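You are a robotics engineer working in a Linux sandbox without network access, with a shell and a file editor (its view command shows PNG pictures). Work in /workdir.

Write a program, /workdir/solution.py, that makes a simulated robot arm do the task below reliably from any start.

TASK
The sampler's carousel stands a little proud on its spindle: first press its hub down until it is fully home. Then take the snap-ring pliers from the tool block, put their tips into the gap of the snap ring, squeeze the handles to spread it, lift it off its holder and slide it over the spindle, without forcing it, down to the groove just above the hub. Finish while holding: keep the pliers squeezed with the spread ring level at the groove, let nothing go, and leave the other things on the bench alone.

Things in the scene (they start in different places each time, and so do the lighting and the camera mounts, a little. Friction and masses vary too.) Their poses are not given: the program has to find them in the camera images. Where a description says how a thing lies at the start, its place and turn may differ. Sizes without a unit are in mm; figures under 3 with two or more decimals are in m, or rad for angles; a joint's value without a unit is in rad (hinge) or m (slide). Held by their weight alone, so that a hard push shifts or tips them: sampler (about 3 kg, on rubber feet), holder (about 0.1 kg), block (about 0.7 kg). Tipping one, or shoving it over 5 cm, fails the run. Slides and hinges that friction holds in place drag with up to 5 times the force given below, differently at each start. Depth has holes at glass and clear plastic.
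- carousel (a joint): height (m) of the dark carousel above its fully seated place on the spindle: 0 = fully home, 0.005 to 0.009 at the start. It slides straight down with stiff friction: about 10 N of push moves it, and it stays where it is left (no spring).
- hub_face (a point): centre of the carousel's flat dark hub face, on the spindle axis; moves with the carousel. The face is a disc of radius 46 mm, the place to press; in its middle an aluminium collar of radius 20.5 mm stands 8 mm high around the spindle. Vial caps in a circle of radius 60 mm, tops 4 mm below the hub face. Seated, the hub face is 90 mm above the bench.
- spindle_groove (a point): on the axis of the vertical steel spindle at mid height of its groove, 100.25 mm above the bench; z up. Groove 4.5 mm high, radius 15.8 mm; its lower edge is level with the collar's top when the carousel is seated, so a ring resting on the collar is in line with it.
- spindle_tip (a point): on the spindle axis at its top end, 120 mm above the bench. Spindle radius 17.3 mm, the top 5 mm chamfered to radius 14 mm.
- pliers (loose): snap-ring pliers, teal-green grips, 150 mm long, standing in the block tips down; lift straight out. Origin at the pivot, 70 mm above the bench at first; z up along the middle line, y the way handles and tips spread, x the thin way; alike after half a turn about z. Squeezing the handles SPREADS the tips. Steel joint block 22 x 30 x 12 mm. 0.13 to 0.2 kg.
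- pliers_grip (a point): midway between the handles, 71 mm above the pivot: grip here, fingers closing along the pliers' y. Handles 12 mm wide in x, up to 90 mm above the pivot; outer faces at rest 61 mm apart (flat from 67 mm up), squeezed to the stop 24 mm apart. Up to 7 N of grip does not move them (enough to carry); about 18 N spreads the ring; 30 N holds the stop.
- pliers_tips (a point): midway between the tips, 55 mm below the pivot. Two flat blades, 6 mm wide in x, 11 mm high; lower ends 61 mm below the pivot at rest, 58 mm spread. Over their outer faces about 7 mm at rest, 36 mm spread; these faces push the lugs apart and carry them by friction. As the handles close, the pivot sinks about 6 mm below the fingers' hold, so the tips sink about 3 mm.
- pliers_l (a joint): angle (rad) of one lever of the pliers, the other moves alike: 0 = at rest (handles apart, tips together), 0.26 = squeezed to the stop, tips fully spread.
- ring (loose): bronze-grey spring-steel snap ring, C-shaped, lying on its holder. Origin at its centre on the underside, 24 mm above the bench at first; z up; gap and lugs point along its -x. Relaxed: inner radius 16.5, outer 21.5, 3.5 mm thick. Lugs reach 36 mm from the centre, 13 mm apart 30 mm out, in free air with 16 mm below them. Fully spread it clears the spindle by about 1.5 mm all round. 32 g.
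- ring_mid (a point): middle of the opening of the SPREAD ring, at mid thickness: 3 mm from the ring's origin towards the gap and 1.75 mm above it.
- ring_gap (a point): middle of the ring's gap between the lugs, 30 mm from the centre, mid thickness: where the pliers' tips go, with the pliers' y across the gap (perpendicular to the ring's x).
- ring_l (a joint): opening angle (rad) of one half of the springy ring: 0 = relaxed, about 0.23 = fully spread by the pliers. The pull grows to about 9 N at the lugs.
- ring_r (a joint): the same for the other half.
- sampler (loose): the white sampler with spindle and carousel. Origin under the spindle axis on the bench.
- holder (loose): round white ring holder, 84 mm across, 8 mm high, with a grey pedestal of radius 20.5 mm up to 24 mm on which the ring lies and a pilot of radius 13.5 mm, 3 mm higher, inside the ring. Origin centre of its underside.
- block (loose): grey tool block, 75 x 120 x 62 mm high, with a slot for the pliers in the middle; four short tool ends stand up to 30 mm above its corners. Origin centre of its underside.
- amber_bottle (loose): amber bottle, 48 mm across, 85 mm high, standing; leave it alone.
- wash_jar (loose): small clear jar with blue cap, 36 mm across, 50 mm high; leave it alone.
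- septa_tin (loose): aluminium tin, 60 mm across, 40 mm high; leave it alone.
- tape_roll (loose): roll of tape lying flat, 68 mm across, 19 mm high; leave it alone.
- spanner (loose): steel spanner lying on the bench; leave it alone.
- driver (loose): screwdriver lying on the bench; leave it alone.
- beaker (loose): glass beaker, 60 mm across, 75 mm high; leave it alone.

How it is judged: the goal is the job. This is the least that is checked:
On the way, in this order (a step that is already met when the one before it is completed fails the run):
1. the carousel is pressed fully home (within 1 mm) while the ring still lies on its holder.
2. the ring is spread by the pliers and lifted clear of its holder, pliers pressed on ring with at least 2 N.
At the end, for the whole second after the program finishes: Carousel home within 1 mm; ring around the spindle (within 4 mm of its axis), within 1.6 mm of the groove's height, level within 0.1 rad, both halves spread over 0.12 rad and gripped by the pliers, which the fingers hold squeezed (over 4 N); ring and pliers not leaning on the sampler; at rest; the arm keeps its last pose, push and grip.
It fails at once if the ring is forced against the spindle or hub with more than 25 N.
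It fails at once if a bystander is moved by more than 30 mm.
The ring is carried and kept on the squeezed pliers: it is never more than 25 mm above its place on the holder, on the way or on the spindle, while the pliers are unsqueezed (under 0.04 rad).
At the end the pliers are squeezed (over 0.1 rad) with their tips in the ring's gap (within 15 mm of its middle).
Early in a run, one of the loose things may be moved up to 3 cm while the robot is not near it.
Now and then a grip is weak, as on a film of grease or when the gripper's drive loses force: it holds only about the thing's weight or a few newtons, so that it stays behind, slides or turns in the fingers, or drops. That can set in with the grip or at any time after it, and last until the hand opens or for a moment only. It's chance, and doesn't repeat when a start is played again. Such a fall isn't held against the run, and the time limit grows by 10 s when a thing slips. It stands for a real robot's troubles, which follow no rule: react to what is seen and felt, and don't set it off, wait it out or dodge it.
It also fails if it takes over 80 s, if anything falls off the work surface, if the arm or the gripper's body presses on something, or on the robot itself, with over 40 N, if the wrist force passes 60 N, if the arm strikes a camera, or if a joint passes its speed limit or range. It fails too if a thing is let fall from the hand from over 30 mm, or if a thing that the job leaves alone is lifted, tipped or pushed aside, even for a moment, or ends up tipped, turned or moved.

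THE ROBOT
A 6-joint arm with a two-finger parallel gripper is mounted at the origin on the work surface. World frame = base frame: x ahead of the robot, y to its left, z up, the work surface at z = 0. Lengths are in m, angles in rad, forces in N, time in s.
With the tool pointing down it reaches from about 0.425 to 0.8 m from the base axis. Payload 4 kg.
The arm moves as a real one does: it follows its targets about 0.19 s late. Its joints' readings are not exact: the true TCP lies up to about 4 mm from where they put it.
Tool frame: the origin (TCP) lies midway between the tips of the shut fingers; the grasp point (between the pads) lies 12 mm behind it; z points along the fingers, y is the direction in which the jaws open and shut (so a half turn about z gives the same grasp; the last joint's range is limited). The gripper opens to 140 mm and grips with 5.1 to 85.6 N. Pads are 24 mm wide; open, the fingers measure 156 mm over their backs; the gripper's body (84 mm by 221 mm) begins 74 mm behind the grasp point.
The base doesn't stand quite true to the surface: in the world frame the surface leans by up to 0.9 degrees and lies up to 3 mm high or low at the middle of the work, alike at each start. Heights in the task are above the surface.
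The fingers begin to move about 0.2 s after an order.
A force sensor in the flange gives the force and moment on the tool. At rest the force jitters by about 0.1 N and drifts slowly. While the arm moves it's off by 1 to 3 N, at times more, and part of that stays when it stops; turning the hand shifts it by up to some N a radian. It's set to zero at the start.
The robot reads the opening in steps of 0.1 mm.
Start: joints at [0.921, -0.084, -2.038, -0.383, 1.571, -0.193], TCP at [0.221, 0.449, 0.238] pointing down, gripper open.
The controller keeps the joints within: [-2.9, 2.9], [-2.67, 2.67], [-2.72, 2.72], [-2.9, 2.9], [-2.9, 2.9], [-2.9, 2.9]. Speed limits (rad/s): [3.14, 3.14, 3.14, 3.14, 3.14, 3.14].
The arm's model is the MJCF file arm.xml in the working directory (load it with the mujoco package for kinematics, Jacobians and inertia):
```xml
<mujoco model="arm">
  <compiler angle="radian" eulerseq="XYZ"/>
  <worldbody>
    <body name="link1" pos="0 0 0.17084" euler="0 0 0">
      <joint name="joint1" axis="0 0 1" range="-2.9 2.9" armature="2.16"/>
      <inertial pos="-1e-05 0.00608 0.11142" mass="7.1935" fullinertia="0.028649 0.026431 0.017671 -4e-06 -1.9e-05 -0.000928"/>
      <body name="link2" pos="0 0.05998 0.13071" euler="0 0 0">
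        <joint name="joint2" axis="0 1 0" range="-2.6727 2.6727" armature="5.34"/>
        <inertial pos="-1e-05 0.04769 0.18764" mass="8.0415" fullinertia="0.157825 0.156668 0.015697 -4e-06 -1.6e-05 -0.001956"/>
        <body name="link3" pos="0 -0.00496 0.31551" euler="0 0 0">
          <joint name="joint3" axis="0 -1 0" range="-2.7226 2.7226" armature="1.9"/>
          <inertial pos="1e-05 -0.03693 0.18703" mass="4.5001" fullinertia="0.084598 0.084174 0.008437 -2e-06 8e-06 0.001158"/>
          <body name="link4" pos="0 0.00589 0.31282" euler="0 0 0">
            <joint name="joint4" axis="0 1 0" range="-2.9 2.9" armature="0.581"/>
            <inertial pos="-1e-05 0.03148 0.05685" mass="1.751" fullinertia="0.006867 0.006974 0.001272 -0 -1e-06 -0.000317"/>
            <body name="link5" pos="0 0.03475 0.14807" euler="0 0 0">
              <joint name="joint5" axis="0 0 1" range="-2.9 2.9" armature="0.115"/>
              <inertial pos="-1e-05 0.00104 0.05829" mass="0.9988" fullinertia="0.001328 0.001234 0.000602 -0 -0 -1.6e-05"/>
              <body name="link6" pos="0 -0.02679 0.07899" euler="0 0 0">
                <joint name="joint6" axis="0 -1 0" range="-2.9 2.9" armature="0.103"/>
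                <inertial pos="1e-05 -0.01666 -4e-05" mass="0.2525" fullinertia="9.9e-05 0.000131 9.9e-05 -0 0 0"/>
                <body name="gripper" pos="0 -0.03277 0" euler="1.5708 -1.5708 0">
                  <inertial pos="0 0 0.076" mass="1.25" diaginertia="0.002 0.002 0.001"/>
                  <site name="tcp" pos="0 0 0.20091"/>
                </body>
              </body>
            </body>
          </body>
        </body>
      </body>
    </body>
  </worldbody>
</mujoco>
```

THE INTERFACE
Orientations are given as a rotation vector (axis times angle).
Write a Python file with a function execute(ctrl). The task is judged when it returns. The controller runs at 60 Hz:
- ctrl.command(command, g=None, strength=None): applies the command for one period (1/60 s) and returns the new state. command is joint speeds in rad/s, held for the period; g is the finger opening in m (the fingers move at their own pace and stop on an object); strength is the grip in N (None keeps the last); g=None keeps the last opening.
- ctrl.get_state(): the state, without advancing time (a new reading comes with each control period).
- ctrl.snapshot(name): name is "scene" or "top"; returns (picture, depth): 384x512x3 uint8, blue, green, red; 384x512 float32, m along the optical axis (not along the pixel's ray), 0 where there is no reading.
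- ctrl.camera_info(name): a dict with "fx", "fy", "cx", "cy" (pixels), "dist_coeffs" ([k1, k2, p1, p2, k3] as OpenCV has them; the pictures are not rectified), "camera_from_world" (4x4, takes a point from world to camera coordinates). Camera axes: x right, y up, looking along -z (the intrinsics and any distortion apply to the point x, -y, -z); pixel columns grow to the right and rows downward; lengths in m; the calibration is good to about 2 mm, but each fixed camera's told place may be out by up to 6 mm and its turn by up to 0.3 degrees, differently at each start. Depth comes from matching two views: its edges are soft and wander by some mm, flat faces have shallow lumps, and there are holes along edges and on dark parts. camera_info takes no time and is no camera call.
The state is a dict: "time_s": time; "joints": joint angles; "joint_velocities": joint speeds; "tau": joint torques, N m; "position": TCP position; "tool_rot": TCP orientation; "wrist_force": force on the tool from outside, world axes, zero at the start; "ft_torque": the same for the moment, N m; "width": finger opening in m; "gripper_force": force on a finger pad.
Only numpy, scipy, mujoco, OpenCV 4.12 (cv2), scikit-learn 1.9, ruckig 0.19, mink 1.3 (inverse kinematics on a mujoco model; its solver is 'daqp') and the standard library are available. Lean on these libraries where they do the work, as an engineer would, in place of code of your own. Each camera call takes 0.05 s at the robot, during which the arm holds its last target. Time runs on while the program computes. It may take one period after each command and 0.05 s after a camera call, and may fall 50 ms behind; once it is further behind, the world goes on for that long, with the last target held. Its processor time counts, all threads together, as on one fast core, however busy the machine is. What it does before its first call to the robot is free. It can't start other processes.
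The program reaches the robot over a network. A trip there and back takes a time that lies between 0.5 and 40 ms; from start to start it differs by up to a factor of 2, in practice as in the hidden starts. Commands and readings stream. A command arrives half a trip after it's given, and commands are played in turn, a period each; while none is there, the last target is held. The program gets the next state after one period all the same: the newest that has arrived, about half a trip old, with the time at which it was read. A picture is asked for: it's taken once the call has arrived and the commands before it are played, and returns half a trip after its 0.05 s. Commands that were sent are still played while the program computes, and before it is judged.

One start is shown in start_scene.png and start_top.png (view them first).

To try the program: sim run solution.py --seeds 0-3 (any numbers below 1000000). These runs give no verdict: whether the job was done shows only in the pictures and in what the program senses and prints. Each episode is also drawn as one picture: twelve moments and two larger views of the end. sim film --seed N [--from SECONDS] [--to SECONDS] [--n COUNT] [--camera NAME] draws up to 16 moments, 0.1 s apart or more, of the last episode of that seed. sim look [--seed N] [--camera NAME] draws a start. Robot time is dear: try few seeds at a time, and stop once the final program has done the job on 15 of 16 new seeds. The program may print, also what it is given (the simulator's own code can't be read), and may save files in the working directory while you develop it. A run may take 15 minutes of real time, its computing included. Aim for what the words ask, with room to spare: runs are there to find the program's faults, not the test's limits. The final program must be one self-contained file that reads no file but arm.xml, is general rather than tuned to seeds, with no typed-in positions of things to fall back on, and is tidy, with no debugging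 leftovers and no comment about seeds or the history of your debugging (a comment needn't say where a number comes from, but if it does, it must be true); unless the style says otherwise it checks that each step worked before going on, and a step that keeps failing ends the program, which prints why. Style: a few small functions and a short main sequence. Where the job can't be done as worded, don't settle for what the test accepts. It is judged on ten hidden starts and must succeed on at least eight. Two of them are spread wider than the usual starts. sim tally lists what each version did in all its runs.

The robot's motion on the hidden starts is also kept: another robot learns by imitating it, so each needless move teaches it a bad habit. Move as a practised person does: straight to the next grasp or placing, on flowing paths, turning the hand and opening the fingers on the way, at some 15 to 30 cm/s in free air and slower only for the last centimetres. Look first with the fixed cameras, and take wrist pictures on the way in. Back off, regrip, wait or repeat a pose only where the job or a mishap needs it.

View /workdir/start_scene.png

View /workdir/start_top.png

```bash
cd /workdir; ls -la; cat arm.xml | head -5; sim --help; sim run --help; sim film --help; sim look --help; nproc; python -c "import matplotlib; print(1)"
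```

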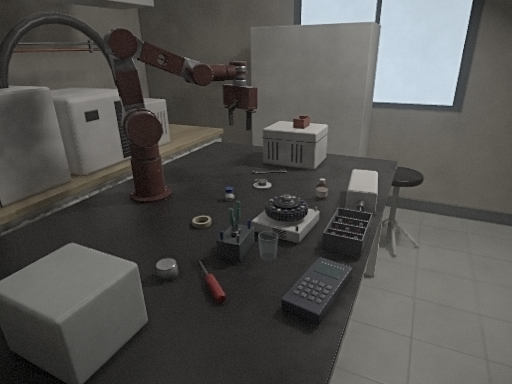

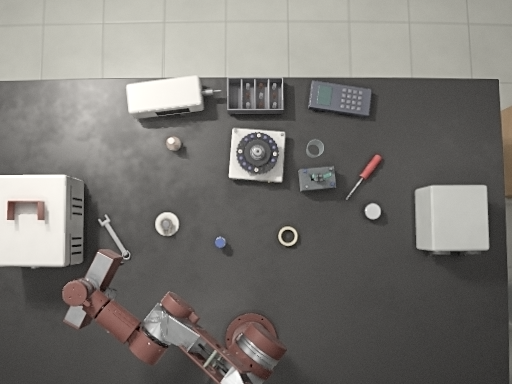

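```text
total 508
drwxr-xr-x  3 agent agent   4096 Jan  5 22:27 .
drwxr-xr-x 23 root  root    4096 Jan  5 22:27 ..
-rw-r--r--  1 agent agent   2104 Jan  1  1970 arm.xml
drwxr-xr-x  2 agent agent   4096 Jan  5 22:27 pics
-rw-r--r--  1 agent agent 256517 Jan  1  1970 start_scene.png
-rw-r--r--  1 agent agent 242974 Jan  1  1970 start_top.png
<mujoco model="arm">
  <compiler angle="radian" eulerseq="XYZ"/>
  <worldbody>
    <body name="link1" pos="0 0 0.17084" euler="0 0 0">
      <joint name="joint1" axis="0 0 1" range="-2.9 2.9" armature="2.16"/>
usage: sim [-h] {run,look,film,tally} ...

positional arguments:
  {run,look,film,tally}

options:
  -h, --help            show this help message and exit
usage: sim run [-h] [--seeds SEEDS] [--film] program

positional arguments:
  program

options:
  -h, --help     show this help message and exit
  --seeds SEEDS
  --film
usage: sim film [-h] [--seed SEED] [--from START] [--to STOP] [--n N]
                [--camera CAMERA]

options:
  -h, --help       show this help message and exit
  --seed SEED
  --from START
  --to STOP
  --n N
  --camera CAMERA
usage: sim look [-h] [--seed SEED] [--camera CAMERA]

options:
  -h, --help       show this help message and exit
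  --seed SEED
  --camera CAMERA
4
Traceback (most recent call last):
  File "<string>", line 1, in <module>
    import matplotlib; print(1)
    ^^^^^^^^^^^^^^^^^
ModuleNotFoundError: No module named 'matplotlib'
```

```bash
cd /workdir; mkdir -p data; cat > grab.py <<'E'
import numpy as np, pickle, os, time
def execute(ctrl):
    d={'state':ctrl.get_state()}
    for n in ('top','scene'):
        d[n+'_info']=ctrl.camera_info(n)
        d[n]=[ctrl.snapshot(n) for _ in range(6)]
    print(d['state'], ctrl.get_state()['time_s'])
    print(d['top_info'],d['scene_info'])
    k='%.5f'%abs(np.array(d['top_info']['camera_from_world'])[:3,3].sum())
    print('key',k)
    pickle.dump(d,open('data/g_%s.pkl'%k,'wb'))
E
time sim run grab.py --seeds 0-7; ls data pics
```

```text
seed 0: ran (2.11 s)
  peaks (forces smoothed over 0.04 s; joint_speed as a share of its limit): {'wrist_N': 0.1, 'joint_speed': 0.0}
  printed:
    {'time_s': 0.0, 'joints': array([ 0.92151208, -0.07920672, -2.03793714, -0.37860586,  1.5708087 ,
           -0.19256572]), 'joint_velocities': array([-1.79299444e-05, -4.33785153e-04, -1.67421888e-04, -9.99352516e-05,
           -6.30015622e-04,  6.70369741e-05]), 'tau': array([ 8.72869099e-03, -2.34442847e+01,  2.77242536e+01, -6.09625814e+00,
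            2.06016634e-03,  5.17350706e-03]), 'position': array([0.21959986, 0.44752039, 0.23516155]), 'tool_rot': array([ 2.66382227,  1.65911407, -0.01368268]), 'wrist_force': array([0., 0., 0.]), 'ft_torque': array([-4.93706146e-05, -6.94660320e-04,  4.20207252e-04]), 'gripper_force': 0.0, 'width': 0.14050100000000001} 0.8
    {'fx': 508.2733624050067, 'fy': 508.2733624050067, 'cx': 251.67574453676244, 'cy': 192.18619138452104, 'dist_coeffs': array([-0.09372808,  0.        ,  0.        ,  0.        ,  0.        ]), 'camera_from_world': array([[-0.00734468, -0.99991103,  0.01113512, -0.01051089],
           [ 0.99691685, -0.00645185,  0.07819949, -0.52065951],
           [-0.07812069,  0.01167514,  0.99687554, -1.77399942],
           [ 0.        ,  0.        ,  0.        ,  1.        ]])} {'fx': 339.7532814426524, 'fy': 339.7532814426524, 'cx': 252.83492829868405, 'cy': 193.34789916799735, 'dist_coeffs': array([-0.01926981,  0.        ,  0.        ,  0.        ,  0.        ]), 'camera_from_world': array([[ 8.92449029e-01,  4.51122888e-01, -4.78236899e-03,
            -4.49282715e-01],
           [-1.82067598e-01,  3.69839759e-01,  9.11081743e-01,
            -4.32368942e-04],
           [ 4.12778538e-01, -8.12223302e-01,  4.12197994e-01,
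            -1.53803245e+00],
           [ 0.00000000e+00,  0.00000000e+00,  0.00000000e+00,
             1.00000000e+00]])}
    key 2.30517
seed 1: ran (2.08 s)
  peaks (forces smoothed over 0.04 s; joint_speed as a share of its limit): {'wrist_N': 0.1, 'joint_speed': 0.0}
  printed:
    {'time_s': 0.0, 'joints': array([ 0.92154237, -0.07917896, -2.03797938, -0.37863601,  1.57081726,
           -0.1924856 ]), 'joint_velocities': array([-4.94761598e-04, -9.76520927e-05, -6.57219162e-05,  1.58346263e-04,
            6.96858029e-04,  6.68689018e-04]), 'tau': array([ 1.14490858e-02, -2.34607349e+01,  2.77304625e+01, -6.09439514e+00,
            1.59226926e-02,  1.18377302e-02]), 'position': array([0.21957847, 0.44752041, 0.23513302]), 'tool_rot': array([ 2.66385772,  1.65904397, -0.01374557]), 'wrist_force': array([0., 0., 0.]), 'ft_torque': array([0.00805151, 0.00536736, 0.0030339 ]), 'gripper_force': 0.0, 'width': 0.14050100000000001} 0.775
    {'fx': 508.2733624050067, 'fy': 508.2733624050067, 'cx': 251.67574453676244, 'cy': 192.18619138452104, 'dist_coeffs': array([-0.09372808,  0.        ,  0.        ,  0.        ,  0.        ]), 'camera_from_world': array([[-0.02013165, -0.99977682,  0.00640579,  0.01320951],
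           [ 0.99623364, -0.019519  ,  0.08448397, -0.51582696],
           [-0.08434008,  0.00808246,  0.99640425, -1.79321289],
           [ 0.        ,  0.        ,  0.        ,  1.        ]])} {'fx': 339.7532814426524, 'fy': 339.7532814426524, 'cx': 252.83492829868405, 'cy': 193.34789916799735, 'dist_coeffs': array([-0.01926981,  0.        ,  0.        ,  0.        ,  0.        ]), 'camera_from_world': array([[ 0.89430623,  0.44744779,  0.00261767, -0.45232919],
           [-0.17359948,  0.34156653,  0.92368584, -0.0035872 ],
           [ 0.41240708, -0.82651242,  0.38314178, -1.53876861],
           [ 0.        ,  0.        ,  0.        ,  1.        ]])}
    key 2.29583
seed 2: ran (2.09 s)
  peaks (forces smoothed over 0.04 s; joint_speed as a share of its limit): {'wrist_N': 0.1, 'joint_speed': 0.0}
  printed:
    {'time_s': 0.0, 'joints': array([ 0.92158314, -0.07917792, -2.0379599 , -0.37860869,  1.5707843 ,
           -0.1924613 ]), 'joint_velocities': array([-0.00058075, -0.00052816,  0.00096159,  0.00043583,  0.00036275,
           -0.00043998]), 'tau': array([ 8.77375717e-03, -2.34717929e+01,  2.77237633e+01, -6.09650823e+00,
            3.19846572e-03, -8.88091572e-03]), 'position': array([0.21956717, 0.44752431, 0.23513639]), 'tool_rot': array([ 2.66381489,  1.65904802, -0.01373984]), 'wrist_force': array([0., 0., 0.]), 'ft_torque': array([-0.0001236 ,  0.00116971,  0.00088207]), 'gripper_force': 0.0, 'width': 0.14050100000000001} 0.7833
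    {'fx': 508.2733624050067, 'fy': 508.2733624050067, 'cx': 251.67574453676244, 'cy': 192.18619138452104, 'dist_coeffs': array([-0.09372808,  0.        ,  0.        ,  0.        ,  0.        ]), 'camera_from_world': array([[ 0.01463473, -0.9995032 ,  0.0279138 , -0.02208732],
           [ 0.99645804,  0.01689076,  0.08237761, -0.52479948],
           [-0.08280817,  0.02660936,  0.99621019, -1.79834706],
           [ 0.        ,  0.        ,  0.        ,  1.        ]])} {'fx': 339.7532814426524, 'fy': 339.7532814426524, 'cx': 252.83492829868405, 'cy': 193.34789916799735, 'dist_coeffs': array([-0.01926981,  0.        ,  0.        ,  0.        ,  0.        ]), 'camera_from_world': array([[ 8.90954852e-01,  4.53115853e-01, -2.97569292e-02,
            -4.50196930e-01],
           [-1.61520234e-01,  3.77475914e-01,  9.11824077e-01,
            -2.91514108e-04],
           [ 4.24394469e-01, -8.07587740e-01,  4.09501376e-01,
            -1.54097907e+00],
           [ 0.00000000e+00,  0.00000000e+00,  0.00000000e+00,
             1.00000000e+00]])}
    key 2.34523
seed 3: ran (2.07 s)
  peaks (forces smoothed over 0.04 s; joint_speed as a share of its limit): {'wrist_N': 0.1, 'joint_speed': 0.0}
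  printed:
    {'time_s': 0.0, 'joints': array([ 0.92155376, -0.07918337, -2.03799015, -0.37861213,  1.57085803,
           -0.19250156]), 'joint_velocities': array([-0.00069431,  0.00012532,  0.00059856,  0.00057309, -0.00019129,
           -0.00027806]), 'tau': array([-1.72585958e-03, -2.34903715e+01,  2.77209372e+01, -6.08243415e+00,
            9.11824308e-03, -1.64344200e-03]), 'position': array([0.21955882, 0.4475213 , 0.23512428]), 'tool_rot': array([ 2.66385813,  1.65909443, -0.01381285]), 'wrist_force': array([0., 0., 0.]), 'ft_torque': array([-0.00633851,  0.00099278,  0.004832  ]), 'gripper_force': 0.0, 'width': 0.14050100000000001} 0.7583
    {'fx': 508.2733624050067, 'fy': 508.2733624050067, 'cx': 251.67574453676244, 'cy': 192.18619138452104, 'dist_coeffs': array([-0.09372808,  0.        ,  0.        ,  0.        ,  0.        ]), 'camera_from_world': array([[ 0.02339563, -0.99970808,  0.00603376, -0.00229611],
           [ 0.99784157,  0.02372152,  0.06123305, -0.49941565],
           [-0.0613583 ,  0.00458815,  0.99810526, -1.80928116],
           [ 0.        ,  0.        ,  0.        ,  1.        ]])} {'fx': 339.7532814426524, 'fy': 339.7532814426524, 'cx': 252.83492829868405, 'cy': 193.34789916799735, 'dist_coeffs': array([-0.01926981,  0.        ,  0.        ,  0.        ,  0.        ]), 'camera_from_world': array([[ 0.88911695,  0.45755675, -0.0106241 , -0.44769737],
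           [-0.17981626,  0.37057412,  0.91123045,  0.01646783],
           [ 0.42087666, -0.80828005,  0.41175988, -1.55211745],
           [ 0.        ,  0.        ,  0.        ,  1.        ]])}
    key 2.31099
seed 4: ran (2.12 s)
  peaks (forces smoothed over 0.04 s; joint_speed as a share of its limit): {'wrist_N': 0.1, 'joint_speed': 0.0}
  printed:
    {'time_s': 0.0, 'joints': array([ 0.92154951, -0.07917769, -2.03796845, -0.37858784,  1.57082358,
           -0.19250363]), 'joint_velocities': array([-4.38100657e-04, -5.59217407e-05,  3.26969521e-04, -1.20743583e-04,
           -3.73322473e-04,  2.31059084e-04]), 'tau': array([ 6.58598210e-03, -2.34815263e+01,  2.77208810e+01, -6.09153342e+00,
           -8.02054560e-03, -6.70926001e-03]), 'position': array([0.21956878, 0.44751615, 0.23512719]), 'tool_rot': array([ 2.66383004,  1.65907319, -0.01380557]), 'wrist_force': array([0., 0., 0.]), 'ft_torque': array([ 0.0011244 , -0.002103  ,  0.00984103]), 'gripper_force': 0.0, 'width': 0.14050100000000001} 0.8083
    {'fx': 508.2733624050067, 'fy': 508.2733624050067, 'cx': 251.67574453676244, 'cy': 192.18619138452104, 'dist_coeffs': array([-0.09372808,  0.        ,  0.        ,  0.        ,  0.        ]), 'camera_from_world': array([[ 1.20460437e-02, -9.99927174e-01,  7.34571287e-04,
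            -1.16735602e-03],
           [ 9.96173811e-01,  1.20644145e-02,  8.65574221e-02,
            -5.21360507e-01],
           [-8.65599807e-02, -3.10913813e-04,  9.96246593e-01,
            -1.79539227e+00],
           [ 0.00000000e+00,  0.00000000e+00,  0.00000000e+00,
             1.00000000e+00]])} {'fx': 339.7532814426524, 'fy': 339.7532814426524, 'cx': 252.83492829868405, 'cy': 193.34789916799735, 'dist_coeffs': array([-0.01926981,  0.        ,  0.        ,  0.        ,  0.        ]), 'camera_from_world': array([[ 0.88412597,  0.46691363, -0.01768983, -0.4377528 ],
           [-0.17020263,  0.35708429,  0.91843447, -0.02117508],
           [ 0.43514633, -0.80900091,  0.39517743, -1.53606421],
           [ 0.        ,  0.        ,  0.        ,  1.        ]])}
    key 2.31792
seed 5: ran (2.04 s)
  peaks (forces smoothed over 0.04 s; joint_speed as a share of its limit): {'wrist_N': 0.1, 'joint_speed': 0.0}
  printed:
    {'time_s': 0.0, 'joints': array([ 0.92155605, -0.0792098 , -2.03797633, -0.37865832,  1.57082933,
           -0.19254169]), 'joint_velocities': array([-1.75371403e-04,  5.08518819e-04,  1.86930833e-04, -4.28392082e-04,
            1.57449139e-04,  5.61953965e-05]), 'tau': array([ 7.82684792e-03, -2.35045184e+01,  2.77083159e+01, -6.08575139e+00,
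           -1.13875173e-02,  5.99596752e-03]), 'position': array([0.21957533, 0.44753254, 0.23515469]), 'tool_rot': array([ 2.66382692,  1.65915364, -0.01367018]), 'wrist_force': array([0., 0., 0.]), 'ft_torque': array([-0.00947092, -0.00333103, -0.000808  ]), 'gripper_force': 0.0, 'width': 0.14050100000000001} 0.7417
    {'fx': 508.2733624050067, 'fy': 508.2733624050067, 'cx': 251.67574453676244, 'cy': 192.18619138452104, 'dist_coeffs': array([-0.09372808,  0.        ,  0.        ,  0.        ,  0.        ]), 'camera_from_world': array([[-0.01617746, -0.99963822,  0.02148759, -0.00372977],
           [ 0.99705615, -0.01451734,  0.07528795, -0.50844208],
           [-0.07494877,  0.0226423 ,  0.99693029, -1.78831742],
           [ 0.        ,  0.        ,  0.        ,  1.        ]])} {'fx': 339.7532814426524, 'fy': 339.7532814426524, 'cx': 252.83492829868405, 'cy': 193.34789916799735, 'dist_coeffs': array([-0.01926981,  0.        ,  0.        ,  0.        ,  0.        ]), 'camera_from_world': array([[ 8.93239887e-01,  4.49388430e-01,  1.31355485e-02,
            -4.63151428e-01],
           [-1.89416372e-01,  3.49679926e-01,  9.17521328e-01,
             3.79645372e-04],
           [ 4.07730231e-01, -8.22054736e-01,  3.97469584e-01,
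            -1.54093896e+00],
           [ 0.00000000e+00,  0.00000000e+00,  0.00000000e+00,
             1.00000000e+00]])}
    key 2.30049
seed 6: ran (2.13 s)
  peaks (forces smoothed over 0.04 s; joint_speed as a share of its limit): {'wrist_N': 0.1, 'joint_speed': 0.0}
  printed:
    {'time_s': 0.0, 'joints': array([ 0.92150936, -0.07921478, -2.03797742, -0.37862513,  1.57077424,
           -0.19246653]), 'joint_velocities': array([-0.0007355 ,  0.0003753 ,  0.0005739 , -0.00017519, -0.00027597,
            0.0002825 ]), 'tau': array([ 2.68508119e-03, -2.34828504e+01,  2.77229333e+01, -6.07977732e+00,
            1.52043440e-02,  5.76511332e-03]), 'position': array([0.21960233, 0.4475066 , 0.2351491 ]), 'tool_rot': array([ 2.66387506,  1.65895886, -0.01368199]), 'wrist_force': array([0., 0., 0.]), 'ft_torque': array([ 0.00117143, -0.00633809,  0.00437035]), 'gripper_force': 0.0, 'width': 0.14050100000000001} 0.8167
    {'fx': 508.2733624050067, 'fy': 508.2733624050067, 'cx': 251.67574453676244, 'cy': 192.18619138452104, 'dist_coeffs': array([-0.09372808,  0.        ,  0.        ,  0.        ,  0.        ]), 'camera_from_world': array([[ 0.01273286, -0.99982534,  0.0136805 , -0.02663475],
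           [ 0.99762147,  0.01362934,  0.06756948, -0.5223528 ],
           [-0.06774413,  0.01278761,  0.99762077, -1.79243655],
           [ 0.        ,  0.        ,  0.        ,  1.        ]])} {'fx': 339.7532814426524, 'fy': 339.7532814426524, 'cx': 252.83492829868405, 'cy': 193.34789916799735, 'dist_coeffs': array([-0.01926981,  0.        ,  0.        ,  0.        ,  0.        ]), 'camera_from_world': array([[ 8.92585829e-01,  4.50875880e-01, -1.21583692e-03,
            -4.50773628e-01],
           [-1.80786908e-01,  3.60366302e-01,  9.15124157e-01,
            -5.03869841e-03],
           [ 4.13045556e-01, -8.16607047e-01,  4.03170311e-01,
            -1.53968554e+00],
           [ 0.00000000e+00,  0.00000000e+00,  0.00000000e+00,
             1.00000000e+00]])}
    key 2.34142
seed 7: ran (2.05 s)
  peaks (forces smoothed over 0.04 s; joint_speed as a share of its limit): {'wrist_N': 0.1, 'joint_speed': 0.0}
  printed:
    {'time_s': 0.0, 'joints': array([ 0.92152046, -0.07917665, -2.03798388, -0.37866996,  1.57082382,
           -0.19253188]), 'joint_velocities': array([-0.0006377 , -0.00019316,  0.00055953,  0.00024914,  0.00051669,
           -0.00033154]), 'tau': array([ 6.26024144e-03, -2.34687066e+01,  2.77127653e+01, -6.06781361e+00,
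           -6.41389353e-03, -1.72904120e-02]), 'position': array([0.21959117, 0.44752224, 0.2351372 ]), 'tool_rot': array([ 2.66385134,  1.65908497, -0.01370971]), 'wrist_force': array([0., 0., 0.]), 'ft_torque': array([ 0.00746896, -0.00260336, -0.00689612]), 'gripper_force': 0.0, 'width': 0.14050100000000001} 0.7417
    {'fx': 508.2733624050067, 'fy': 508.2733624050067, 'cx': 251.67574453676244, 'cy': 192.18619138452104, 'dist_coeffs': array([-0.09372808,  0.        ,  0.        ,  0.        ,  0.        ]), 'camera_from_world': array([[ 2.98107203e-02, -9.99553656e-01,  1.95182055e-03,
            -6.22709313e-03],
           [ 9.95701170e-01,  2.98670285e-02,  8.76763352e-02,
            -5.17459281e-01],
           [-8.76954964e-02, -6.70264692e-04,  9.96147103e-01,
            -1.77583863e+00],
           [ 0.00000000e+00,  0.00000000e+00,  0.00000000e+00,
             1.00000000e+00]])} {'fx': 339.7532814426524, 'fy': 339.7532814426524, 'cx': 252.83492829868405, 'cy': 193.34789916799735, 'dist_coeffs': array([-0.01926981,  0.        ,  0.        ,  0.        ,  0.        ]), 'camera_from_world': array([[ 0.9029931 ,  0.42833131, -0.03370081, -0.45431211],
           [-0.13913443,  0.36572415,  0.92026488, -0.0136371 ],
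           [ 0.40650346, -0.8263039 ,  0.38984202, -1.52915936],
           [ 0.        ,  0.        ,  0.        ,  1.        ]])}
    key 2.29953
8 run
data:
g_2.29583.pkl
g_2.29953.pkl
g_2.30049.pkl
g_2.30517.pkl
g_2.31099.pkl
g_2.31792.pkl
g_2.34142.pkl
g_2.34523.pkl

pics:

real	0m14.890s
user	0m0.015s
sys	0m0.015s
```

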